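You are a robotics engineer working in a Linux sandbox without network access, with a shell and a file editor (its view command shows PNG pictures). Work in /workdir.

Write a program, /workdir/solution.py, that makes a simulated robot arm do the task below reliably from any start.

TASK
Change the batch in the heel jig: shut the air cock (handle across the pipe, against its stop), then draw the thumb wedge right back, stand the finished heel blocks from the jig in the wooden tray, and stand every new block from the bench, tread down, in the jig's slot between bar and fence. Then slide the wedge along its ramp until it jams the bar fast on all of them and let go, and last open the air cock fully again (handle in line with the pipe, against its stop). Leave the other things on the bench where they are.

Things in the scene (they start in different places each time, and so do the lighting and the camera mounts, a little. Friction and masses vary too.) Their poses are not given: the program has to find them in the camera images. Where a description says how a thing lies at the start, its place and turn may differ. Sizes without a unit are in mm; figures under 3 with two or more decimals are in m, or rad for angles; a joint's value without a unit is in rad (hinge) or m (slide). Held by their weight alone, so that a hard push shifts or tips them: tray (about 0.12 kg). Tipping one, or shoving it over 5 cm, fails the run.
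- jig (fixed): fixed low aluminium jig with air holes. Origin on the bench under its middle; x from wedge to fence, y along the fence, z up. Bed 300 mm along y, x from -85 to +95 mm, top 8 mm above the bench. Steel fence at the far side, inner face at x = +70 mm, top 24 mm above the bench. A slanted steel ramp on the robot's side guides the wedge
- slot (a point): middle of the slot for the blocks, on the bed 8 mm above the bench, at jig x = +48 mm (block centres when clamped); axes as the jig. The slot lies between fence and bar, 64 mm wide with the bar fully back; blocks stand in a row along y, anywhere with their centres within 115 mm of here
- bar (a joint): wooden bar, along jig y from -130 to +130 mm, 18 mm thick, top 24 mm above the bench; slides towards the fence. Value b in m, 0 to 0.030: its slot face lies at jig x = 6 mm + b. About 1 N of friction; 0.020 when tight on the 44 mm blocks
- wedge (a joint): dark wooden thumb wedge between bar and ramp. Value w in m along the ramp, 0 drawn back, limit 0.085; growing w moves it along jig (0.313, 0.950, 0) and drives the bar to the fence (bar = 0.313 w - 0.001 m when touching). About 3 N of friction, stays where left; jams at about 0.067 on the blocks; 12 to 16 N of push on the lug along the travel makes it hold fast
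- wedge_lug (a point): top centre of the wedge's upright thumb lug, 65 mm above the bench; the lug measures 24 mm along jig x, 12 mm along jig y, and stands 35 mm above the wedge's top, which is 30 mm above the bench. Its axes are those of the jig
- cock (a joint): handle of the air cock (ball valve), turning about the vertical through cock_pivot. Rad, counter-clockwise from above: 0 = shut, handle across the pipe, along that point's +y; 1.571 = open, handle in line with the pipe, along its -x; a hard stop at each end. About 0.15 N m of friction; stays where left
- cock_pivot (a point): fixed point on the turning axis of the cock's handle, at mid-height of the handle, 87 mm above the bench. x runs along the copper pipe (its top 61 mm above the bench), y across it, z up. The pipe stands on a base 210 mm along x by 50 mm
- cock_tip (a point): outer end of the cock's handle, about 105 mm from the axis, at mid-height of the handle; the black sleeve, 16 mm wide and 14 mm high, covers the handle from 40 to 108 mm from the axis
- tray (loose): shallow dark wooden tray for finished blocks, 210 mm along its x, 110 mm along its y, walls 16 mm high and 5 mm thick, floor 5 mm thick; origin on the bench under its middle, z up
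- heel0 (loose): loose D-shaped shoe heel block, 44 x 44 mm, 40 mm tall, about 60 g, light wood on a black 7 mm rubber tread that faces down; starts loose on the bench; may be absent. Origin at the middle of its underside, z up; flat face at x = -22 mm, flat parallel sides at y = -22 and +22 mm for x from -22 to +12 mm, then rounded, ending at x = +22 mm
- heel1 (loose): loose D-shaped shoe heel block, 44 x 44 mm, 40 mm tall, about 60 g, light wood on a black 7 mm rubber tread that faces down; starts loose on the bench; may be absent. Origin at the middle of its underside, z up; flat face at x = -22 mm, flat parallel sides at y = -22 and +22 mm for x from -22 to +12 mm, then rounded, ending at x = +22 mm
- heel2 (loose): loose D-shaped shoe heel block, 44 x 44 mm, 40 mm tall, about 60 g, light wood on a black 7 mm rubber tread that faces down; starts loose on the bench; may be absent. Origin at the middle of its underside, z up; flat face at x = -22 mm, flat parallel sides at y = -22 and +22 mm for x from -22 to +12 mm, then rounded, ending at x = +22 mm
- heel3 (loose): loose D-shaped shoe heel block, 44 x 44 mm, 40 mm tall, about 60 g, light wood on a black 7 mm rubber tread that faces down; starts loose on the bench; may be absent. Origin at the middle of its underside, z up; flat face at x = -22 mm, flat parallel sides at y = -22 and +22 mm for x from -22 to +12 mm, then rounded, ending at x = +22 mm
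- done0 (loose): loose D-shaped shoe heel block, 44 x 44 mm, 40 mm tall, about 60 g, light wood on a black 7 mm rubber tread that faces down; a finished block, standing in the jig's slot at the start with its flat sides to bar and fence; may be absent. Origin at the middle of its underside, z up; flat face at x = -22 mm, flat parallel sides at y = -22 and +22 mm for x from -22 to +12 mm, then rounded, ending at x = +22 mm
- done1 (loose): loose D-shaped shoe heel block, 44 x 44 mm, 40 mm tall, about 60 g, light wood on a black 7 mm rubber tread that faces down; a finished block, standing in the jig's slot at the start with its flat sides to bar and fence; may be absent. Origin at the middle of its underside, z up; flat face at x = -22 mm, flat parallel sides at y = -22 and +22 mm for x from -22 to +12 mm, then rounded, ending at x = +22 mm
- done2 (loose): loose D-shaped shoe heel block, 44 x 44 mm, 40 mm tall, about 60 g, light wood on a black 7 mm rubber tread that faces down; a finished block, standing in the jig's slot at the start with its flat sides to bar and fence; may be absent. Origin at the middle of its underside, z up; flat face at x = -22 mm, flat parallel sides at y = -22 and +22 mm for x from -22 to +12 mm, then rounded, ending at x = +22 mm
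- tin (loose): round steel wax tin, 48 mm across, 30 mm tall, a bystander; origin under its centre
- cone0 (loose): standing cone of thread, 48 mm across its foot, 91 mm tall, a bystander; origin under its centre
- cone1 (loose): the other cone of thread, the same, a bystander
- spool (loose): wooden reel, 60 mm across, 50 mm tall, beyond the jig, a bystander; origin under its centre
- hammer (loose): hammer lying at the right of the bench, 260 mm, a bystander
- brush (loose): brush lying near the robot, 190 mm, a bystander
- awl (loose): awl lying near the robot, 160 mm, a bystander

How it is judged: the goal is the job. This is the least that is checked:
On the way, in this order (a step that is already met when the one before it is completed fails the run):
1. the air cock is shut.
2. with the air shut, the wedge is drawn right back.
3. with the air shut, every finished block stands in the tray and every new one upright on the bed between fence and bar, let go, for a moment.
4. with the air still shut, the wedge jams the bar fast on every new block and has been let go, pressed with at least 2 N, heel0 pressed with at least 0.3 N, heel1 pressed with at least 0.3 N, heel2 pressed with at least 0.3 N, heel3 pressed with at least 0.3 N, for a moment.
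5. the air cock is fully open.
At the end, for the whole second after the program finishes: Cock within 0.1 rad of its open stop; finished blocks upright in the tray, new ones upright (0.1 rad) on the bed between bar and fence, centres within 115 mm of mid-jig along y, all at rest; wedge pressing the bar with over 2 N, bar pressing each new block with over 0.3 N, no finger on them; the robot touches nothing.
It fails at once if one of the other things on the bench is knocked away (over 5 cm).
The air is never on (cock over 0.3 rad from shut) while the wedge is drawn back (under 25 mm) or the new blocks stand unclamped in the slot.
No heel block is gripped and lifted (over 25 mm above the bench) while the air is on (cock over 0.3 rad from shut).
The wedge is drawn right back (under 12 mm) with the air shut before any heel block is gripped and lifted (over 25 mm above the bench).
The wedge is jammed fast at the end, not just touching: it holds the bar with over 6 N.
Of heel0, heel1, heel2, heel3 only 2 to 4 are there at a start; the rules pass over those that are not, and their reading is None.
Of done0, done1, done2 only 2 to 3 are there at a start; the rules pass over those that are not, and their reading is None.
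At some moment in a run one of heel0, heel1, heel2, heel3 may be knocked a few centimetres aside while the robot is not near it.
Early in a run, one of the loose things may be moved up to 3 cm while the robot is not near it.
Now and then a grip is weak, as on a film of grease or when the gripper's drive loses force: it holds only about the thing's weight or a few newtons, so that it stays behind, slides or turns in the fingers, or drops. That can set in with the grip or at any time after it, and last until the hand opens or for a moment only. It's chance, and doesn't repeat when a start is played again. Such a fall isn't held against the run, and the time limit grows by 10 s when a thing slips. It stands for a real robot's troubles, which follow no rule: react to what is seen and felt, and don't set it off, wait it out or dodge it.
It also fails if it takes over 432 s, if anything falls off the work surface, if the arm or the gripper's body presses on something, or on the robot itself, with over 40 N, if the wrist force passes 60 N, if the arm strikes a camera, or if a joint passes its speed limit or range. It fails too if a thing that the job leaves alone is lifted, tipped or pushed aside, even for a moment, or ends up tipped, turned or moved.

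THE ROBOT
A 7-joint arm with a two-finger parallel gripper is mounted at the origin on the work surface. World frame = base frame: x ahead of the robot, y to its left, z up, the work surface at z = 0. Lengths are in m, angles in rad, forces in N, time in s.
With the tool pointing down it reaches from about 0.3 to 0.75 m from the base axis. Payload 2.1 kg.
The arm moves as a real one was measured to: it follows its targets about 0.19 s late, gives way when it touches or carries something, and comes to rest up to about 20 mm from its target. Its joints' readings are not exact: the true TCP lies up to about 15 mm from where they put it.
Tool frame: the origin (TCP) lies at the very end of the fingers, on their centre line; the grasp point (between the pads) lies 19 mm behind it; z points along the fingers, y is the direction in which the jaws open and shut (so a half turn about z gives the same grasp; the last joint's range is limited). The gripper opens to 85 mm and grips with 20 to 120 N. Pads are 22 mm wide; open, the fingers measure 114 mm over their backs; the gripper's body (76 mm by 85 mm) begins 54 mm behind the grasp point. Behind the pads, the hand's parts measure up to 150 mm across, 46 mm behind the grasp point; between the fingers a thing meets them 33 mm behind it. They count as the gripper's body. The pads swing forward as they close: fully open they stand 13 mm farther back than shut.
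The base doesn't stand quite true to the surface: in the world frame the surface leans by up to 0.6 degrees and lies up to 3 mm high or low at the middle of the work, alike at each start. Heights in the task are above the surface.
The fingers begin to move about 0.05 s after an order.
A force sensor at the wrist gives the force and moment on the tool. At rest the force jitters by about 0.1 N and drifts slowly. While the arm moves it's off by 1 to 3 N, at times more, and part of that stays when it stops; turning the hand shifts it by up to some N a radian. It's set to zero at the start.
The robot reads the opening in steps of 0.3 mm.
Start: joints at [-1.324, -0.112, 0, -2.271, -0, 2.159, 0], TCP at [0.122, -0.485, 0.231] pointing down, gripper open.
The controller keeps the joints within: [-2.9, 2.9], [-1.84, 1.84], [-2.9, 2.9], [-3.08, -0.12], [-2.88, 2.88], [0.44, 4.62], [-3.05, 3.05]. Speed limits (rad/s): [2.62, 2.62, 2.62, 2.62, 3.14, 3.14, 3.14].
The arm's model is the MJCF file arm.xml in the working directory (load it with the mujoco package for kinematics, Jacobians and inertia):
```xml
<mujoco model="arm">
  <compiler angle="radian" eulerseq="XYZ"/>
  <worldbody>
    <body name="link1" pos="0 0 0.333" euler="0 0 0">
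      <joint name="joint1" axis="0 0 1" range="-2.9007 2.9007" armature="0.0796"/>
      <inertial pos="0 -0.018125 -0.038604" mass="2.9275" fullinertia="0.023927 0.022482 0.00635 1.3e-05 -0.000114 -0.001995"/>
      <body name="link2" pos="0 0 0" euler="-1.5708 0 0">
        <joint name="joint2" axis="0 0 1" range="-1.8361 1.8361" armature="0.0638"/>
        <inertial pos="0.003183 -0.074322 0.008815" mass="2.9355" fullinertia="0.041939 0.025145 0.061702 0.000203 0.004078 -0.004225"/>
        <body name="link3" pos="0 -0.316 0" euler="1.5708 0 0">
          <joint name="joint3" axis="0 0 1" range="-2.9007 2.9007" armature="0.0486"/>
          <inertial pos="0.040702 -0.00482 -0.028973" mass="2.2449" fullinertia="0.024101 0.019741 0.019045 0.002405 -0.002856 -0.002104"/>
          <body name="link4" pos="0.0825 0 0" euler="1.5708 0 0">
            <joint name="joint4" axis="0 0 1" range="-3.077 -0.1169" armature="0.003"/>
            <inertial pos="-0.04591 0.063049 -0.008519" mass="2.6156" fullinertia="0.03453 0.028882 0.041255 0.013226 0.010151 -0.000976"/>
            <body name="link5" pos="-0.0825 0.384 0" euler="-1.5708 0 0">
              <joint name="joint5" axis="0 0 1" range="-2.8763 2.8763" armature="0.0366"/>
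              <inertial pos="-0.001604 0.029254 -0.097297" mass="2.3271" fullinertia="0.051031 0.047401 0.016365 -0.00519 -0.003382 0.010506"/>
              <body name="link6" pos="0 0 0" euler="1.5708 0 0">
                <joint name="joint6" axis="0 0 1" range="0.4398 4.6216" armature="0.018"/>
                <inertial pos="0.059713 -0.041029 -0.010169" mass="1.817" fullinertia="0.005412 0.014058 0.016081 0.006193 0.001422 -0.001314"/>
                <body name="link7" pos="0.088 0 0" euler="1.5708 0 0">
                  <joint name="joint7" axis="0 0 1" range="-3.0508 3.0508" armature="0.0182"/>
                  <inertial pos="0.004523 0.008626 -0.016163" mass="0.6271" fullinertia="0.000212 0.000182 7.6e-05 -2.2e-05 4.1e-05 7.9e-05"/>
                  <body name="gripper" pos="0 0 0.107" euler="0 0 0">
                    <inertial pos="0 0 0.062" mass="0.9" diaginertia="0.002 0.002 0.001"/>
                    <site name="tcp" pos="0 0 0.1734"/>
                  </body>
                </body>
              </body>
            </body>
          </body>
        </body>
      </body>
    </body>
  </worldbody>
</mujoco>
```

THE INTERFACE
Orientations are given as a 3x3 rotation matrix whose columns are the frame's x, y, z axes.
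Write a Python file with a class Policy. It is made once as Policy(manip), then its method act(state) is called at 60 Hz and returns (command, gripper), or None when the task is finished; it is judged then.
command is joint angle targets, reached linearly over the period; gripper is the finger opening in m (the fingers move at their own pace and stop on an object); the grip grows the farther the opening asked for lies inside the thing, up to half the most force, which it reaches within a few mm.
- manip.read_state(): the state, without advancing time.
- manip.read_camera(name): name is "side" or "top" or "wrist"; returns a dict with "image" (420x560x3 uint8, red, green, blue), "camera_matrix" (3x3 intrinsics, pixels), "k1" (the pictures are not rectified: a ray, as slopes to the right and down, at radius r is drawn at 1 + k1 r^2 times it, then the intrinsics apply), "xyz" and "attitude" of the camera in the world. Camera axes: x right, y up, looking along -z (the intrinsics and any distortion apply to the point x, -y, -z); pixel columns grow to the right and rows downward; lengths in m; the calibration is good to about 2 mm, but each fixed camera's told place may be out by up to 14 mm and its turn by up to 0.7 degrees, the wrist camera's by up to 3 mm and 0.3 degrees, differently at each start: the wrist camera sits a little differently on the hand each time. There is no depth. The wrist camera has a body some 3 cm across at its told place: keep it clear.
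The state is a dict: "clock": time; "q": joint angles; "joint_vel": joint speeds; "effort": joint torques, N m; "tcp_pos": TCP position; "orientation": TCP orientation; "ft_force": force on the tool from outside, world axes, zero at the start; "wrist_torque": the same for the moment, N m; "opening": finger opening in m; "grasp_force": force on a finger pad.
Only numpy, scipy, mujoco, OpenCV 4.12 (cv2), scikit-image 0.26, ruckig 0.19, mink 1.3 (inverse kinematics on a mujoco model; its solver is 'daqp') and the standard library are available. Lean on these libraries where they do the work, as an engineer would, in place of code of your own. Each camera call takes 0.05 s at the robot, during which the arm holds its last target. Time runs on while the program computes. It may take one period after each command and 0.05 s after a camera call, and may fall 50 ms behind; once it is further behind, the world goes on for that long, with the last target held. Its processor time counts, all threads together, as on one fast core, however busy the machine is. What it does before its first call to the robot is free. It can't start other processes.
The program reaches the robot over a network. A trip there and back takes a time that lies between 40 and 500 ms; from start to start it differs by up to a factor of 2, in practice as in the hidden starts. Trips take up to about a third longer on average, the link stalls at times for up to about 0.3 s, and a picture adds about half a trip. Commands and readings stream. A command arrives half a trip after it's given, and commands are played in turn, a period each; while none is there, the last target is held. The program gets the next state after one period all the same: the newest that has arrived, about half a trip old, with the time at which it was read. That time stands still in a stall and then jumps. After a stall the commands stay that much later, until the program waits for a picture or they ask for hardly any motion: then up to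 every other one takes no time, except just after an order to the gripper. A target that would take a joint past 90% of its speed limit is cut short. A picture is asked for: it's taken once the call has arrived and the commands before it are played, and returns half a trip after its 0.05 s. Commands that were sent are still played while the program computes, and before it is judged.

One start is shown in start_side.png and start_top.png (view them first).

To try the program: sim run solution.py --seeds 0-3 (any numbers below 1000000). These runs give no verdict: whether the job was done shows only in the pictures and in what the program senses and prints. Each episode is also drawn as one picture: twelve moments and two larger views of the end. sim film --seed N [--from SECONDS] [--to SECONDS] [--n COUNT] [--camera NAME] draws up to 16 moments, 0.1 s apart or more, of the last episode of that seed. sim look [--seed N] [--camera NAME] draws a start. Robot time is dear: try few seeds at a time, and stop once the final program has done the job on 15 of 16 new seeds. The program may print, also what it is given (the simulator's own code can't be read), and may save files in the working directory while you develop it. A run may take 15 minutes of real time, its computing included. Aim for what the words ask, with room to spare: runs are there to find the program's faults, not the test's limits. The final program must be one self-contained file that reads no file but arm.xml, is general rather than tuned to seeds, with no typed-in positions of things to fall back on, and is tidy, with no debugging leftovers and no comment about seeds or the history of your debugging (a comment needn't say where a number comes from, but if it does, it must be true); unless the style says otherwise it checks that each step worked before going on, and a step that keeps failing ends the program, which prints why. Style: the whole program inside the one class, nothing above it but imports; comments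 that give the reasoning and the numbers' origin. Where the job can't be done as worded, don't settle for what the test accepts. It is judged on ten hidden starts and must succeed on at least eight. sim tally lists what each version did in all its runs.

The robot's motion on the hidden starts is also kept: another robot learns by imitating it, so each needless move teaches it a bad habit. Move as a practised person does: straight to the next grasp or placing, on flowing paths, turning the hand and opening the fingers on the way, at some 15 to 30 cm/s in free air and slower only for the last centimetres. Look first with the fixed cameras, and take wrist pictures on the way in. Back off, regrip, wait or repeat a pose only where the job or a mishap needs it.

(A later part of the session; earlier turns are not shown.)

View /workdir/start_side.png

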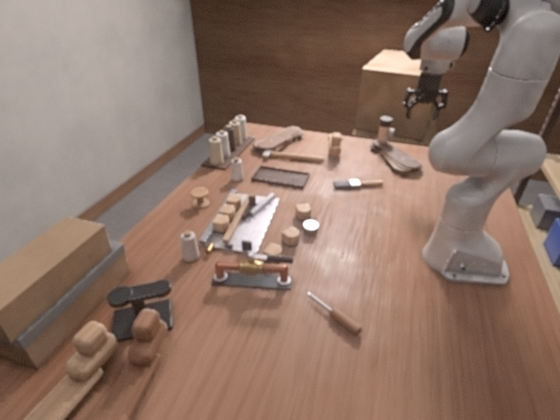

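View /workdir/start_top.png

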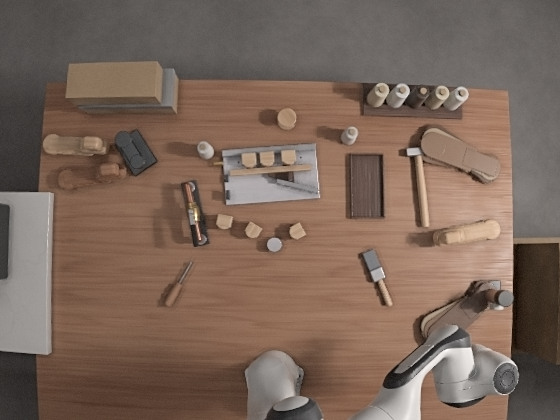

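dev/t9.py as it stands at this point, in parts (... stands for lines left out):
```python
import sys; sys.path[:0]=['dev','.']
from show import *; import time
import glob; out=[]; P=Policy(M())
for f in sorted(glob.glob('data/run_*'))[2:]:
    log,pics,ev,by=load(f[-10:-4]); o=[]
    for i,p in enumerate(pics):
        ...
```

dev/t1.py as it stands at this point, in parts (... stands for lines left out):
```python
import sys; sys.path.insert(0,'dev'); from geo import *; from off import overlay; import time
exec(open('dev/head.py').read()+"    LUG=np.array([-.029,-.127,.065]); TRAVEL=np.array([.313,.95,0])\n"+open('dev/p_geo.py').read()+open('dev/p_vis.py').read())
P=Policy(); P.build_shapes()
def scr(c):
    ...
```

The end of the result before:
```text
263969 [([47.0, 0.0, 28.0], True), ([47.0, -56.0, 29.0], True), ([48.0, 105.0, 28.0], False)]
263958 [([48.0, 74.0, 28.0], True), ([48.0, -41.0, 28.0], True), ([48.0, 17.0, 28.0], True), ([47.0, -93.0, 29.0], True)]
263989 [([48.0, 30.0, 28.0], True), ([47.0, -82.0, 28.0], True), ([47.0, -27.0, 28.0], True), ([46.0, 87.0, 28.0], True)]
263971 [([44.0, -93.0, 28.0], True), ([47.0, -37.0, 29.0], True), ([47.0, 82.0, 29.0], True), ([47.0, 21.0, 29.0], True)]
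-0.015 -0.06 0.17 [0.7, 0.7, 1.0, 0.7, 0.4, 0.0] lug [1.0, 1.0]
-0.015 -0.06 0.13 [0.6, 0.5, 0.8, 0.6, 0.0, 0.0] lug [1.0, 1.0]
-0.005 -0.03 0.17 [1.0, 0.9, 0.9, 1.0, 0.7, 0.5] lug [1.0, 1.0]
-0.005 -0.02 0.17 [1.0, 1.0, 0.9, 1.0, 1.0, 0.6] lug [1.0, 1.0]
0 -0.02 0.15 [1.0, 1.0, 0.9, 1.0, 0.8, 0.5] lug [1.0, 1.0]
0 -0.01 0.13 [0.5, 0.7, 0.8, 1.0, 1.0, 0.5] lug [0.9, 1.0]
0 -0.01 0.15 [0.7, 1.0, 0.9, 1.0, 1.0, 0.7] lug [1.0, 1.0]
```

```bash
cd /workdir && cat > /tmp/e.py <<'E'
import sys; sys.path.insert(0,'dev')
from sub import *
sub('vis',("""        pads = [self.box((-10.5, 10.5), (s * inner, s * (inner + 6.5)), (-45, -13), 0.002) for s in (-1, 1)]
        tool = self.tool_pose()
        fingers = self.thing(tool, pads)
        if self.fit([view], fingers, [0.003] * 3 + [1e-5] * 3, reaches=(12, 10, 8, 6, 4, 3, 2)) > 0.4:
            self.wrist_correction = -(np.linalg.inv(tool) @ fingers.pose)[:3, 3]
""","""        pads = [self.box((-10.5, 10.5), (s * inner, s * (inner + 6.5)), (-45, -13), 0.002) for s in (-1, 1)]
        tool, best = self.tool_pose(), 0.4
        # A pad has parallel edges 3 mm apart in the picture, so the fit is begun from either side.
        for aside in (0, -0.0025, 0.0025):
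            fingers = self.thing(tool @ self.frame(y=aside), pads)
            share = self.fit([view], fingers, [0.003] * 3 + [1e-5] * 3, reaches=(12, 10, 8, 6, 4, 3, 2))
            if share > best + 0.02:
                best, self.wrist_correction = share, -(np.linalg.inv(tool) @ fingers.pose)[:3, 3]
"""),("A pad has parallel edges 3 mm apart in the picture, so the fit is begun from either side.","A pad shows several parallel edges, so the fit is also begun a little to either side."))
cut('job','    def view_jig(','    def slide_wedge(','''    def view_jig(self, station, seek_wedge):
        """Look at the jig from a point of its frame, or from higher up if that fails."""
        for attempt in range(self.TRIES):
            yield from self.travel(self.over_jig(station + 0.02 * attempt * self.UP), 0.06)
            view = yield from self.stop_and_look()
            if self.locate_jig(view, seek_wedge):
                return view
        raise RuntimeError("the wrist camera doesn't show the jig")

''')
sub('job',("            yield from self.view_jig()\n","            yield from self.view_jig(self.OVER_WEDGE, seek_wedge=True)\n"),
("self.view_jig(0.13)","self.view_jig(self.OVER_SLOT - 0.02 * self.UP, seek_wedge=True)"),
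("self.view_jig(seek_wedge=False)","self.view_jig(self.OVER_SLOT, seek_wedge=False)"),
("""        seen = [(b, self.locate_block(view, b, 0.07)) for b in batch if self.in_view(view, b)]
        for block, found in seen:
""","""        seen = [not self.in_view(view, b) or self.locate_block(view, b, 0.07) for b in batch]
        for block, found in zip(batch, seen):
"""),
("and abs(local[1]) < 0.13 and not block.tumbled:","and abs(local[1]) < 0.13 and block.pose[2, 2] > 0.99:"))
sub('init',("""    JAMMED = 0.067
""","""    JAMMED = 0.067
    # Places of the TCP in the jig's frame from which the wedge, or the whole slot too, is in view.
    OVER_WEDGE, OVER_SLOT = np.array([[-0.015, -0.06, 0.17], [-0.005, -0.025, 0.17]])
"""))
E
python /tmp/e.py && sh dev/build.sh; python - <<'E'
import sys; sys.path[:0]=['dev','.']
from show import *; import glob
P=Policy(M())
for f in sorted(glob.glob('data/run_*'))[2:]:
    log,pics,ev,by=load(f[-10:-4]); p=pics[1]; P.manip.p=p; P.state=p['state']; P.wrist_correction=np.zeros(3); P.calibrate_wrist(); print(f[-10:-4],np.round(pics[2]['wc']*1000,1),np.round(P.wrist_correction*1000,1))
E
awk 'length>110{print FILENAME": "FNR": "length}' solution.py | wc -l; awk 'length>110{print FNR": "$0}' solution.py; python -m pyflakes solution.py 2>&1 | head; grep -n "fit(\[" solution.py | wc -l; grep -n "self.fit(" solution.py | grep -v "fit(\[view\]"
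```

```text
241112 [-1.7  0.7  1.7] [-1.7  0.7  1.8]
244807 [-0.2  0.7  3. ] [-0.2  0.7  3. ]
244829 [-1.3  0.1  0.3] [-1.3  0.1  0.3]
244835 [-0.2  0.9  1.6] [-0.2  0.9  1.6]
244863 [ 0.  -0.6  2.1] [ 0.  -0.6  2.1]
247729 [-0.1 -0.6  2.1] [-0.1 -0.6  2.1]
247740 [-1.2  0.1  0.3] [-1.2  0.1  0.3]
249357 [ 0.8 -0.5  2.8] [ 0.8 -0.5  2.8]
249417 [-2.4  0.3  0.5] [-2.4  0.3  0.5]
252149 [ 0.  -0.6  2. ] [ 0.  -0.6  2. ]
254013 [-1.5  0.5  1. ] [-1.5  0.5  1. ]
254081 [ 0.8 -0.5  2.7] [ 0.8 -0.5  2.7]
254084 [-0.4  1.2  2.2] [-0.4  1.2  2.2]
258069 [-1.7 -0.8  2.5] [-1.7 -0.8  2.5]
258088 [-0.4  1.2  2.3] [-0.4  1.2  2.3]
258119 [-1.5  0.5  1.1] [-1.5  0.5  1.1]
258239 [0. 0. 0.] [ 0.2 -3.   2.8]
263958 [-1.5  0.5  1.2] [-1.5  0.5  1.2]
263969 [-0.4  1.2  2.2] [-0.4  1.2  2.2]
263971 [ 1.6 -0.8  3. ] [ 1.6 -0.8  3. ]
263989 [0. 0. 0.] [ 0.2 -3.   2.8]
28
442:         dx, dy = (cv2.Sobel(cv2.GaussianBlur(image, (0, 0), 0.8), -1, *d, scale=0.4) for d in ((1, 0), (0, 1)))
454:                   lambda plan: self.slopes(-plan.of(view.light), 0.3) + self.slopes(-plan.of(view.yellow), 0.05),
468:         return self.spot(view, self.cock, lambda plan: np.clip([plan.of(view.light) / 0.5, plan.of(view.yellow) / 0.12], -1, 1),
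558:             tread = plan.stencil([(self.tread, pose)] if from_below else self.upper_half(self.tread, pose), size)
606:             block.pose = self.rank_block(view, block, 0.004, self.standing(4, self.heading(self.jig.pose)))[0][1]
636:             self.bystanders.append(self.thing(self.frame(*foot[:2]), [self.cone if tall else self.disc], level=0.03))
663:                 tried.append((self.spot_cock(view, 0.04, np.arange(-0.24, 0.25, 0.04), 0.003), angle, cock.pose))
687:         edge = np.array([[x, y - 0.006, 0] for y in (0.002, 0.001, -0.001, -0.002) for x in (-0.006, 0, 0.006)])
744:         falls = [self.frame(roll=roll) for roll in (np.pi / 2, -np.pi / 2, np.pi)] + [self.frame(pitch=-np.pi / 2)]
778:                 share = self.fit([view], block, [0.004, 0.004, lift, tilt, tilt, 0.12], others, reaches=(7, 5, 3, 2))
992:             yield from self.glide(self.aim[:6] + np.r_[direction, 0, 0, 0] * 0.002 * (force - felt), self.SLOW)
1019:         underside = np.interp(distance, [0.032, 0.04, 0.055, 0.06, 0.08, 0.11], [lowest, 0, 0, 0.04, 0.055, 0.2])
1021:         return 0.02 + max((points[:, 2] - underside).max(), self.floor(hand[:3]) + 0.03 - lowest) + 0.01 * lean
1030:         route[:, 2] = np.maximum([self.safe_height(points, p, carrying is not None) for p in route], route[:, 2])
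1079:                     for angle in np.linspace(start, goal + 0.02 * way, 2 + int(abs(goal - start) / 0.075))[1:]:
1229:             tool[:3, 3] = centre + (0.011 * np.linalg.norm(across) * up + 0.008 * across if upright else 0.004 * ahead)
1250:                     options += [(0, True, spot, self.heading(self.tray.pose) + k * np.pi / 2, pitch) for k in range(4)]
1252:                     options += [(1.5 * k, True, spot, self.over_jig(np.zeros(3))[3] + k * np.pi, pitch) for k in range(2)]
1276:         for cost, final, place in sorted(self.placings(block, pick, grasp, spot), key=lambda option: option[0]):
1280:             gap = 0.003 + min(self.clearance(points, self.raised(place, h), 0.052, grasp) for h in (0.002, 0.035))
1290:             grid = grid[self.within_reach(grid, -0.15) & (grid[:, 0] > 0.3) & (np.abs(grid[:, 1]) < grid[:, 0] * 0.7)
1291:                         & ~self.over(self.jig, grid, self.bed) & ~self.over(self.tray, grid, self.tray_outline)]
1319:                           *(self.clearance(points, self.raised(gate, h), opening, grasp) for h in (0.025, 0.06)))
1320:                 ways.append((grip_cost + gate_cost + 0.7 * (opening < 0.06) + self.crowding(gap), gap, gate, opening))
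1326:                 best = SimpleNamespace(cost=cost + placing.cost, gap=min(gap, placing.gap), pick=pick, gate=gate,
1354:             yield from self.travel(np.r_[centre + 0.11 * self.UP, self.aim[3] + 0.7 * inwards * (attempt > 0), 0, 0], 0.085)
1444:         placing = self.plan_placing(block, self.aim[:6], plan.grasp, self.next_spot(block), self.obstacles(block))
1528:                 yield from self.travel(np.r_[self.aim[:2], self.tray.pose[2, 3] + 0.1, self.aim[3], 0, 0], 0.064)
9
```

```bash
cd /workdir && sed -i 's/self\.fit(\[view\]/self.fit(view/' dev/p_*.py && cat > /tmp/e.py <<'E'
import sys; sys.path.insert(0,'dev')
from sub import *
sub('vis',("def fit(self, views, thing","def fit(self, view, thing"),("lie on those in the views;","lie on those in the view;"),
("""        def pixels_of(view, bodies, chosen, ahead=0.0):
            return self.project(view, np.vstack(
                [self.apply(at, part.points[i] + ahead * part.along[i])
                 for (part, at), i in zip(bodies, chosen)]))
""","""        def pixels_of(bodies, chosen, ahead=0.0):
            return self.project(view, np.vstack([self.apply(at, part.points[i] + ahead * part.along[i])
                                                 for (part, at), i in zip(bodies, chosen)]))
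"""))
cut('vis','            found = []\n','            step = np.zeros(len(x))','''            chosen, clear = self.visible_edges(view, thing, list(others))
            if clear.sum() < 10:
                return 0.0
            pixels = pixels_of(bodies, chosen)[clear]
            along = pixels_of(bodies, chosen, 0.001)[clear] - pixels
            normals = along[:, ::-1] * [1, -1] / (np.linalg.norm(along, axis=1, keepdims=True) + 1e-9)
            slopes = np.column_stack([((pixels_of(b, chosen)[clear] - pixels) * normals).sum(1) / 0.01
                                      for b in nudged])
            offset, strength = self.edge_offsets(view, pixels, normals, reach)
''')
sub('find',
("""        dx, dy = (cv2.Sobel(cv2.GaussianBlur(image, (0, 0), 0.8), -1, *d, scale=0.4) for d in ((1, 0), (0, 1)))
""","""        smooth = cv2.GaussianBlur(image, (0, 0), 0.8)
        dx, dy = (cv2.Sobel(smooth, -1, *order, scale=0.4) for order in ((1, 0), (0, 1)))
"""),
("""        # Glare can make its floor as light as the bench, but it is darker all round its rim.
        # Its redder colour tells that rim from the edge of its shadow.
        self.spot(view, self.tray,
                  lambda plan: self.slopes(-plan.of(view.light), 0.3) + self.slopes(-plan.of(view.yellow), 0.05),
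                  lambda draw: 2 * self.slopes(draw(self.tray_outline), 1), radius, turns,
                  self.bodies(self.cock), step)
""","""        # Glare can make its floor as light as the bench, but it is darker all round its rim.
        # Its redder colour tells that rim from the edge of its shadow.
        def evidence(plan):
            return self.slopes(-plan.of(view.light), 0.3) + self.slopes(-plan.of(view.yellow), 0.05)
        self.spot(view, self.tray, evidence, lambda draw: 2 * self.slopes(draw(self.tray_outline), 1),
                  radius, turns, self.bodies(self.cock), step)
"""),
("""        return self.spot(view, self.cock, lambda plan: np.clip([plan.of(view.light) / 0.5, plan.of(view.yellow) / 0.12], -1, 1),
                  paint, radius, turns, step=step)
""","""
        def evidence(plan):
            return np.clip([plan.of(view.light) / 0.5, plan.of(view.yellow) / 0.12], -1, 1)
        return self.spot(view, self.cock, evidence, paint, radius, turns, step=step)
"""),
("""            tread = plan.stencil([(self.tread, pose)] if from_below else self.upper_half(self.tread, pose), size)
""","""            shown = [(self.tread, pose)] if from_below else self.upper_half(self.tread, pose)
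            tread = plan.stencil(shown, size)
"""),
('''"""(score, pose) for each attitude at its best place; 1 is wood and tread just as expected."""''',
 '''"""(score, pose) for each attitude at its best place, best first; 1 is a perfect colour match."""'''),
("""        for block in self.blocks:
            block.pose = self.rank_block(view, block, 0.004, self.standing(4, self.heading(self.jig.pose)))[0][1]
""","""        square = self.standing(4, self.heading(self.jig.pose))
        for block in self.blocks:
            block.pose = self.rank_block(view, block, 0.004, square)[0][1]
"""),
("""            self.bystanders.append(self.thing(self.frame(*foot[:2]), [self.cone if tall else self.disc], level=0.03))
""","""            shape = self.cone if tall else self.disc
            self.bystanders.append(self.thing(self.frame(*foot[:2]), [shape], level=0.03))
"""),
("""                tried.append((self.spot_cock(view, 0.04, np.arange(-0.24, 0.25, 0.04), 0.003), angle, cock.pose))
""","""                score = self.spot_cock(view, 0.04, np.arange(-0.24, 0.25, 0.04), 0.003)
                tried.append((score, angle, cock.pose))
"""),
("""        edge = np.array([[x, y - 0.006, 0] for y in (0.002, 0.001, -0.001, -0.002) for x in (-0.006, 0, 0.006)])
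""","""        edge = np.array([[x, y - 6, 0] for y in (2, 1, -1, -2) for x in (-6, 0, 6)]) / 1000
"""),
("""        falls = [self.frame(roll=roll) for roll in (np.pi / 2, -np.pi / 2, np.pi)] + [self.frame(pitch=-np.pi / 2)]
""","""        falls = [self.frame(roll=k * np.pi / 2) for k in (1, 2, 3)] + [self.frame(pitch=-np.pi / 2)]
"""),
("on a flat side, its flat face, its top, or its round end.","on a flat side, its top, its flat face, or its round end."),
("""                share = self.fit(view, block, [0.004, 0.004, lift, tilt, tilt, 0.12], others, reaches=(7, 5, 3, 2))
""","""                share = self.fit(view, block, doubt, others, reaches=(7, 5, 3, 2))
"""),
("""        tilt, lift = (0.25, 0.008) if block.tumbled else (1e-5, 0.003)
""","""        tilt, lift = (0.25, 0.008) if block.tumbled else (1e-5, 0.003)
        doubt = [0.004, 0.004, lift, tilt, tilt, 0.12]
"""),
("finished=finished, placed=False, tumbled=False, crooked=False, tries=0)","finished=finished, placed=False, tumbled=False, crooked=False, tries=0, rests=None)"),
("""    def new_block(self, point, finished):
""","""    def new_block(self, point, finished):
        \"\"\"A tumbled block may lie any way up; a crooked one has kept the bar from closing.\"\"\"
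"""))
sub('move',
("""            yield from self.glide(self.aim[:6] + np.r_[direction, 0, 0, 0] * 0.002 * (force - felt), self.SLOW)
""","""            further = np.r_[direction * 0.002 * (force - felt), 0, 0, 0]
            yield from self.glide(self.aim[:6] + further, self.SLOW)
"""),
("""        underside = np.interp(distance, [0.032, 0.04, 0.055, 0.06, 0.08, 0.11], [lowest, 0, 0, 0.04, 0.055, 0.2])
""","""        underside = np.interp(distance, [0.032, 0.04, 0.055, 0.06, 0.08, 0.11],
                              [lowest, 0, 0, 0.04, 0.055, 0.2])
"""),
("""        return 0.02 + max((points[:, 2] - underside).max(), self.floor(hand[:3]) + 0.03 - lowest) + 0.01 * lean
""","""        over_tools = self.floor(hand[:3]) + 0.03 - lowest
        return 0.02 + max((points[:, 2] - underside).max(), over_tools) + 0.01 * lean
"""),
("""        route[:, 2] = np.maximum([self.safe_height(points, p, carrying is not None) for p in route], route[:, 2])
""","""        route[:, 2] = [max(p[2], self.safe_height(points, p, carrying is not None)) for p in route]
"""),
("# One's own column and the neighbourhood of the base are avoided by bowing the path outwards.","# A path that would pass too near the base for the arm is bowed outwards."),
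("""        return np.r_[hand[:2], hand[2] + height, hand[3:6]]
""","""        return np.r_[hand[:2], hand[2] + height, hand[3:6]]

    def looking_down(self, xy, height, turn=0.0):
        \"\"\"An upright hand pose with the present yaw, or turned that much towards its range's middle.\"\"\"
        inwards = np.sign(np.arctan2(xy[1], xy[0]) - self.aim[3])
        return np.r_[xy[:2], height, self.aim[3] + turn * inwards, 0, 0]
"""))
sub('job',
("""                    for angle in np.linspace(start, goal + 0.02 * way, 2 + int(abs(goal - start) / 0.075))[1:]:
""","""                    steps = 2 + int(abs(goal - start) / 0.075)
                    for angle in np.linspace(start, goal + 0.02 * way, steps)[1:]:
"""),
("""            upright = ahead @ up < -0.6
            tool[:3, 3] = centre + (0.011 * np.linalg.norm(across) * up + 0.008 * across if upright else 0.004 * ahead)
""","""            if ahead @ up < -0.6:
                tool[:3, 3] = centre + 0.011 * np.linalg.norm(across) * up + 0.008 * across
            else:
                tool[:3, 3] = centre + 0.004 * ahead        # a fallen block is taken a little deeper
"""),
("""                if block.finished:
                    options += [(0, True, spot, self.heading(self.tray.pose) + k * np.pi / 2, pitch) for k in range(4)]
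                else:
                    options += [(1.5 * k, True, spot, self.over_jig(np.zeros(3))[3] + k * np.pi, pitch) for k in range(2)]
""","""                options += [(cost, True, spot, yaw, pitch) for cost, yaw in yaws]
"""),
("""        options = []
        # At these leans""","""        if block.finished:
            yaws = [(0, self.heading(self.tray.pose) + k * np.pi / 2) for k in range(4)]
        else:
            # Jaws across the slot, and for choice with the camera towards the blocks already in it.
            yaws = [(1.5 * k, self.heading(self.jig.pose) - np.pi / 2 + k * np.pi) for k in range(2)]
        options = []
        # At these leans"""),
("""        for cost, final, place in sorted(self.placings(block, pick, grasp, spot), key=lambda option: option[0]):
""","""        for cost, final, place in sorted(self.placings(block, pick, grasp, spot), key=itemgetter(0)):
"""),
("""            gap = 0.003 + min(self.clearance(points, self.raised(place, h), 0.052, grasp) for h in (0.002, 0.035))
""","""            gap = 0.003 + min(self.clearance(points, self.raised(place, height), 0.052, grasp)
                              for height in (0.002, 0.035))
"""),
("""            grid = grid[self.within_reach(grid, -0.15) & (grid[:, 0] > 0.3) & (np.abs(grid[:, 1]) < grid[:, 0] * 0.7)
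                        & ~self.over(self.jig, grid, self.bed) & ~self.over(self.tray, grid, self.tray_outline)]
""","""            x, y, _ = grid.T
            handy = self.within_reach(grid, -0.15) & (x > 0.3) & (np.abs(y) < 0.7 * x)
            covered = self.over(self.jig, grid, self.bed) | self.over(self.tray, grid, self.tray_outline)
            grid = grid[handy & ~covered]
"""),
("""                gap = min(self.clearance(points, pick, opening), self.clearance(points, pick, 0.044),
                          *(self.clearance(points, p, opening) for p in ((pick + gate) / 2, gate)),
                          *(self.clearance(points, self.raised(gate, h), opening, grasp) for h in (0.025, 0.06)))
                ways.append((grip_cost + gate_cost + 0.7 * (opening < 0.06) + self.crowding(gap), gap, gate, opening))
                if ways[-1][0] == grip_cost:
                    break
            cost, gap, gate, opening = min(ways, key=lambda way: way[0])
""","""                way_in = [(hand, opening) for hand in (gate, (pick + gate) / 2, pick)] + [(pick, 0.044)]
                way_out = [(self.raised(gate, height), opening, grasp) for height in (0.025, 0.06)]
                gap = min(self.clearance(points, *stage) for stage in way_in + way_out)
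                extra = gate_cost + 0.7 * (opening < 0.06) + self.crowding(gap)
                ways.append((grip_cost + extra, gap, gate, opening))
                if not extra:
                    break
            cost, gap, gate, opening = min(ways, key=itemgetter(0))
"""),
("""                best = SimpleNamespace(cost=cost + placing.cost, gap=min(gap, placing.gap), pick=pick, gate=gate,
                                       opening=opening, grasp=grasp, final=placing.final, place=placing.place)
""","""                best = SimpleNamespace(cost=cost + placing.cost, gap=min(gap, placing.gap),
                                       gate=gate, pick=pick, opening=opening, grasp=grasp,
                                       final=placing.final, place=placing.place)
"""),
("""            inwards = np.sign(np.arctan2(centre[1], centre[0]) - self.aim[3])
            yield from self.travel(np.r_[centre + 0.11 * self.UP, self.aim[3] + 0.7 * inwards * (attempt > 0), 0, 0], 0.085)
""","""            yield from self.travel(self.looking_down(centre, centre[2] + 0.11, 0.7 * (attempt > 0)), 0.085)
"""),
("""        placing = self.plan_placing(block, self.aim[:6], plan.grasp, self.next_spot(block), self.obstacles(block))
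""","""        points, spot = self.obstacles(block), self.next_spot(block)
        placing = self.plan_placing(block, self.aim[:6], plan.grasp, spot, points)
"""),
("self.travel(np.r_[self.aim[:2], self.tray.pose[2, 3] + 0.1, self.aim[3], 0, 0], 0.064)","self.travel(self.looking_down(self.aim, self.tray.pose[2, 3] + 0.1), 0.064)"),
("self.travel(np.r_[centre[:2], 0.25, self.aim[3], 0, 0], 0.085)","self.travel(self.looking_down(centre, 0.25), 0.085)"),
("key=lambda option: option[0]","key=itemgetter(0)"))
sub('find',("key=lambda entry: entry[0]","key=itemgetter(0)"),("sorted(ranked, key=lambda entry: -entry[0])","sorted(ranked, key=itemgetter(0), reverse=True)"))
s=open('dev/head.py').read().replace("from types","from operator import itemgetter\nfrom types"); open('dev/head.py','w').write(s)
sub('init',("""    # flange. Stiffnesses agree with a fit of logged torques to target errors; the dampers are those
    # usual with these springs and give about the stated lag.
""","""    # flange. The stiffnesses agree with a fit of logged torques to target errors; the dampers are
    # assumed values that give about the stated lag.
"""),
("""    # gravity torque, once as a bias and once as dry friction.
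""","""    # gravity torque, once as a bias and once as dry friction. Joint 5's friction is a guess.
"""))
E
python /tmp/e.py && sh dev/build.sh; awk 'length>110{print FNR": "$0}' solution.py; sed -n '/# -* the air cock/,$p' solution.py
```

```text
    # ------------------------------------------------------------------ the air cock

    def on_handle(self, angle, radius, height):
        """Hand pose over the handle, jaws across it and camera on the side of its tip."""
        point = self.apply(self.cock.pose @ self.frame(yaw=angle), [0, radius, height])
        # If the quarter turn would run the last joint out of range, hold it the other way round.
        bearing = np.arctan2(*self.cock.pose[1::-1, 3])
        halfway = self.heading(self.cock.pose) - self.OPEN / 2
        if self.cock_halfway is None:
            swing = self.wrap(halfway - bearing)
            self.cock_halfway = bearing + (swing if abs(swing) < 2 else self.wrap(swing, np.pi))
        halfway = self.cock_halfway + self.wrap(halfway - self.cock_halfway, np.pi)
        return np.r_[point, halfway + angle - self.OPEN / 2, 0, 0]

    def turn_cock(self, goal, name):
        cock = self.cock
        way = 1 if goal else -1
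        for _ in range(self.TRIES):
            yield from self.travel(self.on_handle(cock.joints[0], 0.045, 0.17), 0.085)
            if not self.locate_cock((yield from self.stop_and_look())):
                continue
            start = cock.joints[0]
            # The fingertips go 6 mm below the sleeve, which leaves 13 mm to the pipe.
            yield from self.glide(self.on_handle(start, 0.07, 0.11), self.NEAR, 0.046)
            yield from self.glide(self.on_handle(start, 0.07, 0.074), 0.1)
            felt = 0.0
            if (yield from self.grip(0.016)):
                try:
                    self.watch = lambda: self.holds(0.016)
                    steps = 2 + int(abs(goal - start) / 0.075)
                    for angle in np.linspace(start, goal + 0.02 * way, steps)[1:]:
                        tangent = -way * (cock.pose @ self.frame(yaw=angle))[:3, 0]
                        # 0.15 N m of friction is 2 N at the grip.
                        yield from self.glide(self.on_handle(angle, 0.07, 0.074), 0.09, force=2 * tangent)
                    felt = yield from self.press(tangent, 6, 4)
                except InterruptedError:
                    self.watch = None
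                    yield from self.settle()
            x, y, _ = self.apply(np.linalg.inv(cock.pose), self.state["tcp_pos"])
            cock.joints[0] = np.clip(np.arctan2(-x, y), 0, self.OPEN)
            yield from self.let_go(0.046, 0.04 * self.UP)
            if felt >= 4 and abs(np.arctan2(-x, y) - goal) < 0.08:
                cock.joints[0] = goal
                return
            print(f"The cock's handle isn't felt against its stop ({felt:.1f} N); trying again.")
        raise RuntimeError(f"couldn't {name} the air cock")

    # ------------------------------------------------------------------ the wedge

    def over_jig(self, local):
        """Hand pose at a point of the jig's frame with the jaws across the slot."""
        return np.r_[self.apply(self.jig.pose, local), self.heading(self.jig.pose) - np.pi / 2, 0, 0]

    def on_lug(self, travel, height):
        return self.over_jig([*(self.LUG + travel * self.TRAVEL)[:2], height])

    def view_jig(self, station, seek_wedge):
        """Look at the jig from a point of its frame, or from higher up if that fails."""
        for attempt in range(self.TRIES):
            yield from self.travel(self.over_jig(station + 0.02 * attempt * self.UP), 0.06)
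            view = yield from self.stop_and_look()
            if self.locate_jig(view, seek_wedge):
                return view
        raise RuntimeError("the wrist camera doesn't show the jig")

    def slide_wedge(self, goal, force, least):
        """Take the lug across its 24 mm, slide it and lean on it; return the force and the travel."""
        start = self.jig.joints[1]
        direction = self.jig.pose[:3, :3] @ self.TRAVEL * (1 if goal else -1)
        # The fingertips stay level with the tops of the blocks, which stand close beside the lug.
        yield from self.glide(self.on_lug(start, 0.08), 0.2, 0.04)
        yield from self.glide(self.on_lug(start, 0.046), 0.1)
        felt = 0.0
        if (yield from self.grip(0.024)):
            try:
                self.watch = lambda: self.holds(0.024)
                yield from self.glide(force=3.5 * direction)
                yield from self.glide(self.on_lug(goal + np.clip(start - goal, -0.008, 0.008), 0.046), 0.08)
                yield from self.glide(self.on_lug(goal, 0.046), 0.03)
                felt = yield from self.press(direction, force, least)
            except InterruptedError:
                self.watch = None
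                yield from self.glide(force=0.1 * direction)
                yield from self.settle()
        reached = (self.apply(np.linalg.inv(self.jig.pose), self.state["tcp_pos"]) - self.LUG) @ self.TRAVEL
        self.jig.joints[1] = np.clip(reached, 0, self.JAMMED)
        yield from self.let_go(0.04, 0.035 * self.UP)
        return felt, reached

    def draw_wedge(self):
        for _ in range(self.TRIES):
            yield from self.view_jig(self.OVER_WEDGE, seek_wedge=True)
            felt, reached = yield from self.slide_wedge(0.0, 8, 6)
            if felt >= 6 and reached < 0.008:
                return
            print(f"The wedge stopped {1000 * reached:.0f} mm from its end ({felt:.1f} N); trying again.")
        raise RuntimeError("couldn't draw the wedge back")

    def jam_wedge(self):
        """Starts from a look at the jig; returns False if the bar stops short of the blocks' 44 mm."""
        for _ in range(self.TRIES):
            felt, reached = yield from self.slide_wedge(self.JAMMED, 15, 13)
            self.jig.joints[0] = max(self.jig.joints[0], 0.313 * self.jig.joints[1] - 0.001)
            # The bar has pushed the blocks along and squared them.
            for block in self.blocks:
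                if not block.finished:
                    local = np.linalg.inv(self.jig.pose) @ block.pose
                    x, y, z = local[:3, 3]
                    turn = self.heading(local) - self.wrap(self.heading(local), np.pi / 2)
                    block.pose = self.jig.pose @ self.frame(max(x, self.jig.joints[0] + 0.028), y, z, turn)
            view = yield from self.view_jig(self.OVER_SLOT - 0.02 * self.UP, seek_wedge=True)
            if felt >= 13:
                # The pictures give the bar to about 0.5 mm and the wedge to about 2 mm.
                return self.inspect(view, False) and (self.jig.joints > [0.0187, self.JAMMED - 0.007]).all()
            print(f"The wedge took only {felt:.1f} N at {1000 * reached:.0f} mm; trying again.")
        raise RuntimeError("couldn't jam the wedge")

    # ------------------------------------------------------------------ the blocks

    def row(self, block):
        """The row a block is to join, as a frame with y along it, and the others' places in it."""
        if block.finished:
            # At 68 mm a finger fits between two blocks, and the end ones are 10 mm from the walls.
            frame, pitch, end = self.tray.pose @ self.frame(z=0.025, yaw=np.pi / 2), 0.068, 0.069
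        else:
            middle = (0.006 + max(0, self.jig.joints[0]) + 0.070) / 2
            frame, pitch, end = self.jig.pose @ self.frame(middle, 0, 0.028), 0.057, 0.104
        batch = [b for b in self.blocks if b.finished == block.finished and b is not block]
        places = self.apply(np.linalg.inv(frame), [b.pose[:3, 3] for b in batch])
        taken = [y for x, y, _ in places if abs(x) < 0.04 and abs(y) < end + 0.05]
        return SimpleNamespace(frame=frame, pitch=pitch, end=end, taken=taken, count=len(batch) + 1)

    @staticmethod
    def row_fills(row, y):
        """Whether, with a block at y, the rest of its batch can still be put in with 8 mm gaps."""
        taken = [*row.taken, y]
        for place in np.arange(-row.end, row.end + 0.001, 0.002):
            if np.abs(np.subtract(taken, place)).min() > 0.052:
                taken.append(place)
        return len(taken) >= row.count

    def next_spot(self, block):
        """Rows fill from +y, the camera's side of the hand, and give way to a block that has shifted."""
        row = self.row(block)

        def gap(y):
            return np.abs(np.subtract(row.taken, y)).min(initial=1)
        even = row.pitch * ((row.count - 1) / 2 - np.arange(row.count))
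        wanted = next((y for y in even if gap(y) > row.pitch / 2), 0)
        options = sorted([wanted, *np.arange(-row.end, row.end + 0.001, 0.003)], key=lambda y: (
            abs(y - wanted) + 1.5 * max(0, row.pitch - gap(y)) + 100 * max(0, 0.05 - gap(y))))
        y = next((y for y in options if gap(y) > 0.05 and self.row_fills(row, y)), options[0])
        return self.apply(row.frame, [0, y, 0])

    def skew(self, block):
        return abs(self.wrap(self.heading(block.pose) - self.heading(self.jig.pose), np.pi / 2))

    def stands_well(self, block):
        """Upright on the floor of its place, with room left for the rest; in the slot also square."""
        row = self.row(block)
        x, y, z = self.apply(np.linalg.inv(row.frame), block.pose[:3, 3])
        inside = abs(x) < 0.03 and abs(y) < 0.08 if block.finished else abs(x) < 0.014 and abs(y) < 0.109
        return (inside and abs(z) < 0.007 and block.pose[2, 2] > np.cos(0.1) and self.row_fills(row, y)
                and (block.finished or self.skew(block) < 0.12))

    def grasps(self, block):
        """(cost, hand pose) for grips on two opposite faces, upright or leaning about the jaws' axis."""
        centre, up = block.pose[:3, 3], block.pose[:3, 2]
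        for axis, sign, lean in product(range(3), (1, -1), (0, 0.3, -0.3, 0.55, -0.55, 0.8, -0.8)):
            jaws = sign * block.pose[:3, axis]
            if abs(jaws[2]) > 0.6:
                continue
            down = np.array([0, 0, -1.0]) + jaws[2] * jaws
            ahead = Rotation.from_rotvec(lean * jaws).apply(down / np.linalg.norm(down))
            tool = np.eye(4)
            tool[:3, :3] = np.c_[np.cross(jaws, ahead), jaws, ahead]
            # With the TCP at mid-height the pads hold the top 17 mm and clear bar and fence by 7 mm;
            # a leaning pad goes higher by as much as its corner dips.
            across = ahead - (ahead @ up) * up
            if ahead @ up < -0.6:
                tool[:3, 3] = centre + 0.011 * np.linalg.norm(across) * up + 0.008 * across
            else:
                tool[:3, 3] = centre + 0.004 * ahead        # a fallen block is taken a little deeper
            hand = self.hand_pose(tool)
            yaw = self.nearest_yaw(centre, hand[3], 2 * np.pi, self.aim[3])
            if yaw is not None:
                hand[3] = yaw
                # New blocks go in with their flat sides to bar and fence if they can be taken so.
                penalty = 1.6 * (axis != 1 and not block.finished)
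                yield 0.5 * abs(yaw - self.aim[3]) + 2 * abs(lean) + 3 * lean ** 2 + penalty, hand

    def placings(self, block, pick, grasp, spot):
        """(cost, is it the block's final place, hand pose) for putting down a block so grasped."""
        by_ends = abs(grasp[1, 2]) > 0.5            # held by top and tread
        x, _, z = grasp[:3, 0 if by_ends else 2]
        if block.finished:
            yaws = [(0, self.heading(self.tray.pose) + k * np.pi / 2) for k in range(4)]
        else:
            # Jaws across the slot, and for choice with the camera towards the blocks already in it.
            yaws = [(1.5 * k, self.heading(self.jig.pose) - np.pi / 2 + k * np.pi) for k in range(2)]
        options = []
        # At these leans of the hand one of the block's faces is level.
        for pitch in self.wrap(-np.arctan2(x, -z) + np.arange(4) * np.pi / 2):
            if abs(pitch) > 0.9:
                continue
            nose, _, up = (self.tool_frame([0, 0, 0, 0, pitch, 0]) @ grasp)[2, :3]
            if up > 0.7 and abs(pitch) < 0.6:
                options += [(cost, True, spot, yaw, pitch) for cost, yaw in yaws]
            if up < 0.7 or abs(pitch) > 0.2:
                # A fallen block is righted on the open bench, a quarter turn to a grip, and a hand that
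                # leans far is too unsure of its place for slot or tray. Each such rest costs 18 more
                # the further it is from upright, and on its round end a block would roll.
                cost = 10 + 18 * (1 - round(up)) + 9 * (nose < -0.7)
                # It is laid so that the hand leans across the line to the base, where reach is no limit.
                across = np.pi / 2 * (not by_ends)
                options += [(cost, False, point, np.arctan2(point[1], point[0]) + across + turn, pitch)
                            for point in self.open_places(block) for turn in (0, np.pi)]
        for cost, final, point, yaw, pitch in options:
            yaw = self.nearest_yaw(point, yaw, 2 * np.pi, pick[3])
            if yaw is not None:
                place = np.r_[point, yaw, pitch, 0]
                place[:3] -= self.tool_frame(place)[:3, :3] @ grasp[:3, 3]
                yield cost + 0.5 * abs(yaw - pick[3]), final, place

    @staticmethod
    def crowding(gap):
        """Cost of passing something with under 6 mm to spare; touching it is the last resort."""
        return 1500 * max(0.0, 0.006 - gap) + 30 * (gap < 0)

    def plan_placing(self, block, pick, grasp, spot, points, bound=np.inf):
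        best = SimpleNamespace(cost=bound, place=None)
        for cost, final, place in sorted(self.placings(block, pick, grasp, spot), key=itemgetter(0)):
            if cost >= best.cost:
                break
            # Brushing a block that already stands in its place does no harm, so less room will do.
            gap = 0.003 + min(self.clearance(points, self.raised(place, height), 0.052, grasp)
                              for height in (0.002, 0.035))
            if cost + self.crowding(gap) < best.cost and self.can_follow(pick, place):
                best = SimpleNamespace(cost=cost + self.crowding(gap), gap=gap, final=final, place=place)
        return best

    def open_places(self, block):
        """The three nearest places on the bench with 9 cm of room all round, or else the most."""
        if block.rests is None:
            centre, points = block.pose[:3, 3], self.obstacles(block)[::3]
            grid = centre + np.array(list(product(np.arange(-7, 8), np.arange(-7, 8), [0]))) * 0.035
            x, y, _ = grid.T
            handy = self.within_reach(grid, -0.15) & (x > 0.3) & (np.abs(y) < 0.7 * x)
            covered = self.over(self.jig, grid, self.bed) | self.over(self.tray, grid, self.tray_outline)
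            grid = grid[handy & ~covered]
            room = np.linalg.norm(grid[:, None, :2] - points[:, :2], axis=-1).min(1)
            order = np.argsort(np.linalg.norm(grid - centre, axis=1) + 20 * np.maximum(0, 0.09 - room))
            block.rests = [np.r_[point[:2], self.floor(point) + 0.021] for point in grid[order[:3]]]
        return block.rests

    def gates(self, hand):
< truncated lines 257-265 >
...s, spot = self.obstacles(block), self.next_spot(block)
        block.rests = None
        best = SimpleNamespace(cost=np.inf)
        for grip_cost, pick in sorted(self.grasps(block), key=itemgetter(0)):
            if grip_cost >= best.cost:
                break
            if not self.can_follow(pick):
                continue
            grasp = np.linalg.inv(self.tool_frame(pick)) @ block.pose
            ways = []
            for (gate_cost, gate), opening in product(self.gates(pick), (0.064, 0.054)):
                way_in = [(hand, opening) for hand in (gate, (pick + gate) / 2, pick)] + [(pick, 0.044)]
                way_out = [(self.raised(gate, height), opening, grasp) for height in (0.025, 0.06)]
                gap = min(self.clearance(points, *stage) for stage in way_in + way_out)
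                extra = gate_cost + 0.7 * (opening < 0.06) + self.crowding(gap)
                ways.append((grip_cost + extra, gap, gate, opening))
                if not extra:
                    break
            cost, gap, gate, opening = min(ways, key=itemgetter(0))
            placing = self.plan_placing(block, pick, grasp, spot, points, best.cost - cost)
            if placing.place is not None:
                best = SimpleNamespace(cost=cost + placing.cost, gap=min(gap, placing.gap),
                                       gate=gate, pick=pick, opening=opening, grasp=grasp,
                                       final=placing.final, place=placing.place)
        if not np.isfinite(best.cost):
            raise RuntimeError("a block lies out of the arm's reach")
        return best

    def sight_block(self, block, plan):
        """Look at a block from the way in to its grip; return the view, or None if it isn't there."""
        for _ in range(2):
            yield from self.travel(self.raised(plan.gate, 0.04), plan.opening)
            view = yield from self.stop_and_look()
            expected = block.pose[:3, 3].copy()
            if self.over(self.jig, expected, self.bed):
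                self.locate_jig(view)
            match = self.locate_block(view, block, 0.08)
            if not match:
                return None
            if match > 0.9 or np.linalg.norm(block.pose[:3, 3] - expected) < 0.02:
                break
            plan = self.plan_transfer(block)        # knocked aside, and only poorly seen from here
        return view

    def sight_fallen(self, block):
        """Look down on a block that may lie any way up, from other sides too if the sight is unclear."""
        block.tumbled = True
        for attempt in range(self.TRIES):
            centre = block.pose[:3, 3].copy()
            yield from self.travel(self.looking_down(centre, centre[2] + 0.11, 0.7 * (attempt > 0)), 0.085)
            view = yield from self.stop_and_look()
            match = self.locate_block(view, block, 0.1)
            if not match:
                yield from self.search(block)
            elif match > 0.98 - 0.1 * attempt and np.linalg.norm(block.pose[:3, 3] - centre) < 0.05:
                # A face that seems nearly level is level.
                normal = max([*block.pose[:3, :3].T, *-block.pose[:3, :3].T], key=lambda n: n[2])
                if normal[2] > np.cos(0.13):
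                    level = Rotation.align_vectors(self.UP, normal)[0].as_matrix()
                    block.pose[:3, :3] = level @ block.pose[:3, :3]
                return view
        raise RuntimeError("can't make out how a fallen block lies")

    def transfer(self, block, plan):
        """One try at taking a block to its place; on a mishap it is left marked as not yet there."""
        block.tries += 1
        if block.tries > 3 * self.TRIES:
            raise RuntimeError("a block can't be brought to its place")
        view = None if block.tumbled else (yield from self.sight_block(block, plan))
        view = view or (yield from self.sight_fallen(block))
        if not block.crooked and self.stands_well(block):
            block.placed, block.tumbled = True, False
            return
        self.locate_neighbours(view, block)
        plan = self.plan_transfer(block)
        if plan.gap < -0.002:
            raise RuntimeError("there is no room for the fingers at a block")
        if np.abs(plan.gate[4:] - self.aim[4:6]).max() > 0.4:
            # Leaning the hand this far changes the joints' error by several mm: look once more.
            yield from self.travel(self.raised(plan.gate, 0.04), 0.075)
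            shift = np.r_[self.refine_block((yield from self.stop_and_look()), block), 0, 0, 0]
            plan.pick, plan.gate = plan.pick + shift, plan.gate + shift
        if np.linalg.norm(plan.gate[:2] - self.aim[:2]) > 0.02 or abs(plan.gate[3] - self.aim[3]) > 0.4:
            yield from self.travel(self.raised(plan.gate, 0.02), plan.opening)
        yield from self.glide(plan.gate, self.NEAR, plan.opening)
        yield from self.glide(plan.pick, 0.09)
        width = 0.040 if abs(plan.grasp[1, 2]) > 0.5 else 0.044
        if not (yield from self.grip(width)):
            print("The grip on a block isn't firm; looking again.")
            block.tumbled |= not self.holds(width)
            yield from self.let_go(plan.opening, plan.gate[:3] - plan.pick[:3])
            return
        # The jaws have centred the block; along and down the pads it is where the hand came to rest.
        plan.grasp[[0, 2], 3] = self.apply(np.linalg.inv(self.tool_pose()), block.pose[:3, 3])[[0, 2]]
        plan.weak = False

        def still_held():
            plan.weak |= not self.firm()
            return self.holds(width)
        try:
            self.watch = still_held
            yield from self.lift(block, plan)
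            yield from self.put_down(block, plan)
        except InterruptedError:
            print("A block slipped out of the fingers; looking for it.")
            self.watch = None
            point = self.state["tcp_pos"]
            block.pose = self.frame(*point[:2], self.floor(point) + 0.02, self.heading(block.pose))
            block.tumbled = True
            self.aim[7:] = 0
            if self.aim[2] < plan.gate[2]:
                yield from self.glide(np.r_[self.aim[:2], plan.gate[2], self.aim[3:6]])

    def lift(self, block, plan):
        gate, bar = plan.gate, self.jig.joints[0]
        local = self.apply(np.linalg.inv(self.jig.pose), block.pose[:3, 3])
        if bar > 0.003 and 0.02 < local[0] < 0.06 and abs(local[1]) < 0.13 and block.pose[2, 2] > 0.99:
            # The bar doesn't follow the wedge back; the block on its way out pushes it open.
            back = -self.jig.pose[:3, 0]
            shift = np.r_[back * (local[0] - 0.028 + 0.002), 0, 0, 0]
            yield from self.glide(self.raised(plan.pick + shift, 0.002), 0.06, force=1.5 * back)
            yield from self.glide(self.raised(plan.pick + shift, 0.006), 0.02)
            self.jig.joints[0], self.bar_pushed, gate = 0.0, True, gate + shift
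        yield from self.glide(gate, self.NEAR, force=np.array([0, 0, 0.6]))      # its weight

    def look_before_placing(self, block, plan):
        """With the block in hand: see how it hangs, where its place is, and what stands there."""
        view = yield from self.stop_and_look()
        tool = self.tool_pose()
        block.pose = tool @ plan.grasp
        if plan.weak and self.fit(view, block, [0.003, 0.003, 0.01, 0.15, 0.15, 0.02],
                                  reaches=(14, 10, 7, 5, 3, 2)) > 0.5:
            plan.grasp = np.linalg.inv(tool) @ block.pose
        view.screens = view.screens + self.bodies(block)
        if not (self.locate_tray(view, self.blocks) if block.finished else self.locate_jig(view)):
            print("The block's place isn't clear in the picture; going by the last sight of it.")
        for other in self.blocks:
            if other.placed and other.finished == block.finished and self.in_view(view, other):
                self.locate_block(view, other, 0.07)
        points, spot = self.obstacles(block), self.next_spot(block)
        placing = self.plan_placing(block, self.aim[:6], plan.grasp, spot, points)
        if placing.place is not None:
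            plan.place, plan.final = placing.place, placing.final

    def put_down(self, block, plan):
        # A look is needed while the tray or the bar hasn't been seen as it is now, or when blocks
        # already in the slot may have been knocked along it.
        look = (not self.tray.seen_close if block.finished
                else self.bar_pushed or any(b.placed and not b.finished for b in self.blocks))
        for last in (False, True):
            yield from self.travel(self.raised(plan.place, 0.05), carrying=block)
            if plan.final and (look or plan.weak):
                yield from self.look_before_placing(block, plan)
                if np.abs((plan.place - self.aim[:6])[[0, 1, 3]] / [0.02, 0.02, 0.3]).max() > 1:
                    yield from self.travel(self.raised(plan.place, 0.05), carrying=block)
                yield from self.glide(self.raised(plan.place, 0.048))
            yield from self.glide(self.raised(plan.place, 0.014))
            yield from self.glide(plan.place, self.SLOW)
            felt = yield from self.press(-self.UP, 2.5, 1.0)
            # Bar, fence and the tray's walls stand 11 mm or more above the floor beside them.
            high = self.state["tcp_pos"][2] - plan.place[2]
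            if high < 0.008 or last or not plan.final:
                break
            print(f"A block met something {1000 * high:.0f} mm above its place; looking again.")
            yield from self.glide(self.raised(plan.place, 0.04 + high), force=np.zeros(3))
            plan.weak = True
        standing = self.tool_frame(plan.place) @ plan.grasp
        block.pose = self.frame(*standing[:3, 3], self.heading(standing))
        block.placed = plan.final and high < 0.008 and felt >= 1.0
        block.tumbled, block.crooked = not block.placed, False
        if block.placed and block.finished and not plan.weak:
            # Touch gives the tray's height better than a picture from above does.
            self.tray.pose[2, 3] += high
            block.pose[2, 3] += high
        yield from self.let_go(0.054, 0.035 * self.UP)

    def in_view(self, view, block):
        top = self.apply(block.pose, self.lid.points)
        return self.in_sight(view, top, []).mean() > 0.4

    def stray_place(self, view, block, centre, half):
        """The nearest block-like patch in a view that none of the other blocks accounts for."""
        places = np.reshape(self.block_places(view, centre, half, treads=True), (-1, 3))
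        others = [b for b in self.blocks if b is not block]
        apart = cdist([b.pose[:2, 3] for b in others], places[:, :2])
        # Each block claims one patch; a knock may have moved it by some centimetres.
        claimed = []
        for i, k in zip(*linear_sum_assignment(np.minimum(apart, 0.07))):
            if apart[i, k] < 0.07:
                claimed.append(k)
                if apart[i, k] > 0.02:
                    others[i].pose[:2, 3], others[i].placed = places[k, :2], False
        return min(np.delete(places, claimed, axis=0), default=None,
                   key=lambda place: np.linalg.norm(place - block.pose[:3, 3]))

    def search(self, block):
        """A block isn't where it was thought: look from higher up, then from above the whole bench."""
        centre = block.pose[:3, 3] + 0.01 * self.UP
        yield from self.travel(self.looking_down(centre, 0.25), 0.085)
        point = self.stray_place((yield from self.stop_and_look()), block, centre, 0.3)
        if point is None:
            yield from self.travel(self.parked)
            yield from self.arrive()
            point = self.stray_place(self.look_top(), block, np.array([0.5, 0, 0.035]), 0.5)
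        if point is None:
            raise RuntimeError("a block is nowhere to be seen")
        block.pose = self.frame(*point[:2], self.floor(point) + 0.02)

    def inspect(self, view, finished):
        """Check by sight that the blocks of one kind stand well; unmark those that don't."""
        batch = [b for b in self.blocks if b.finished == finished]
        seen = [not self.in_view(view, b) or self.locate_block(view, b, 0.07) for b in batch]
        for block, found in zip(batch, seen):
            if not (found and self.stands_well(block)):
                print("A block doesn't look right in its place; taking a closer look.")
                block.placed, block.tumbled = False, not found
        return all(block.placed for block in batch)

    def move_batch(self, finished):
        """Bring the finished blocks to the tray, or the new ones to the slot, and see them there."""
        for _ in range(self.TRIES):
            while todo := [b for b in self.blocks if b.finished == finished and not b.placed]:
                yield from self.transfer(*self.next_block(todo))
            if finished:
                yield from self.travel(self.looking_down(self.aim, self.tray.pose[2, 3] + 0.1), 0.064)
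                view = yield from self.stop_and_look()
            else:
                view = yield from self.view_jig(self.OVER_SLOT, seek_wedge=False)
            if self.inspect(view, finished):
                return
        raise RuntimeError("the blocks don't stand where they should")

    def next_block(self, todo):
        """A fallen block first; otherwise the nearest one that can be taken without contortions."""
        for block in todo:
            if block.tumbled:
                return block, None
        options = []
        for block in sorted(todo, key=lambda b: np.linalg.norm(b.pose[:2, 3] - self.aim[:2])):
            options.append((block, self.plan_transfer(block)))
            if options[-1][1].cost < 2.7:
                break
        return min(options, key=lambda option: option[1].cost)

    # ------------------------------------------------------------------ the job

    def job(self):
        self.survey()
        self.calibrate_wrist()
        self.start_motion()
        self.parked = self.aim[:6].copy()
        yield from self.turn_cock(0.0, "shut")
        for _ in range(self.TRIES):
            yield from self.draw_wedge()
            if any(b.finished and not b.placed for b in self.blocks):
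                yield from self.move_batch(True)
            yield from self.move_batch(False)
            if (yield from self.jam_wedge()):
                break
            print("The bar stopped short: a block stands askew. Setting it straight.")
            if all(b.placed for b in self.blocks):
                worst = max((b for b in self.blocks if not b.finished), key=self.skew)
                worst.placed, worst.crooked = False, True
        else:
            raise RuntimeError("the bar doesn't close on all the blocks")
        yield from self.turn_cock(self.OPEN, "open")
        yield from self.withdraw()
        yield from self.settle()
        print(f"Batch changed in {self.state['clock']:.0f} s.")
```

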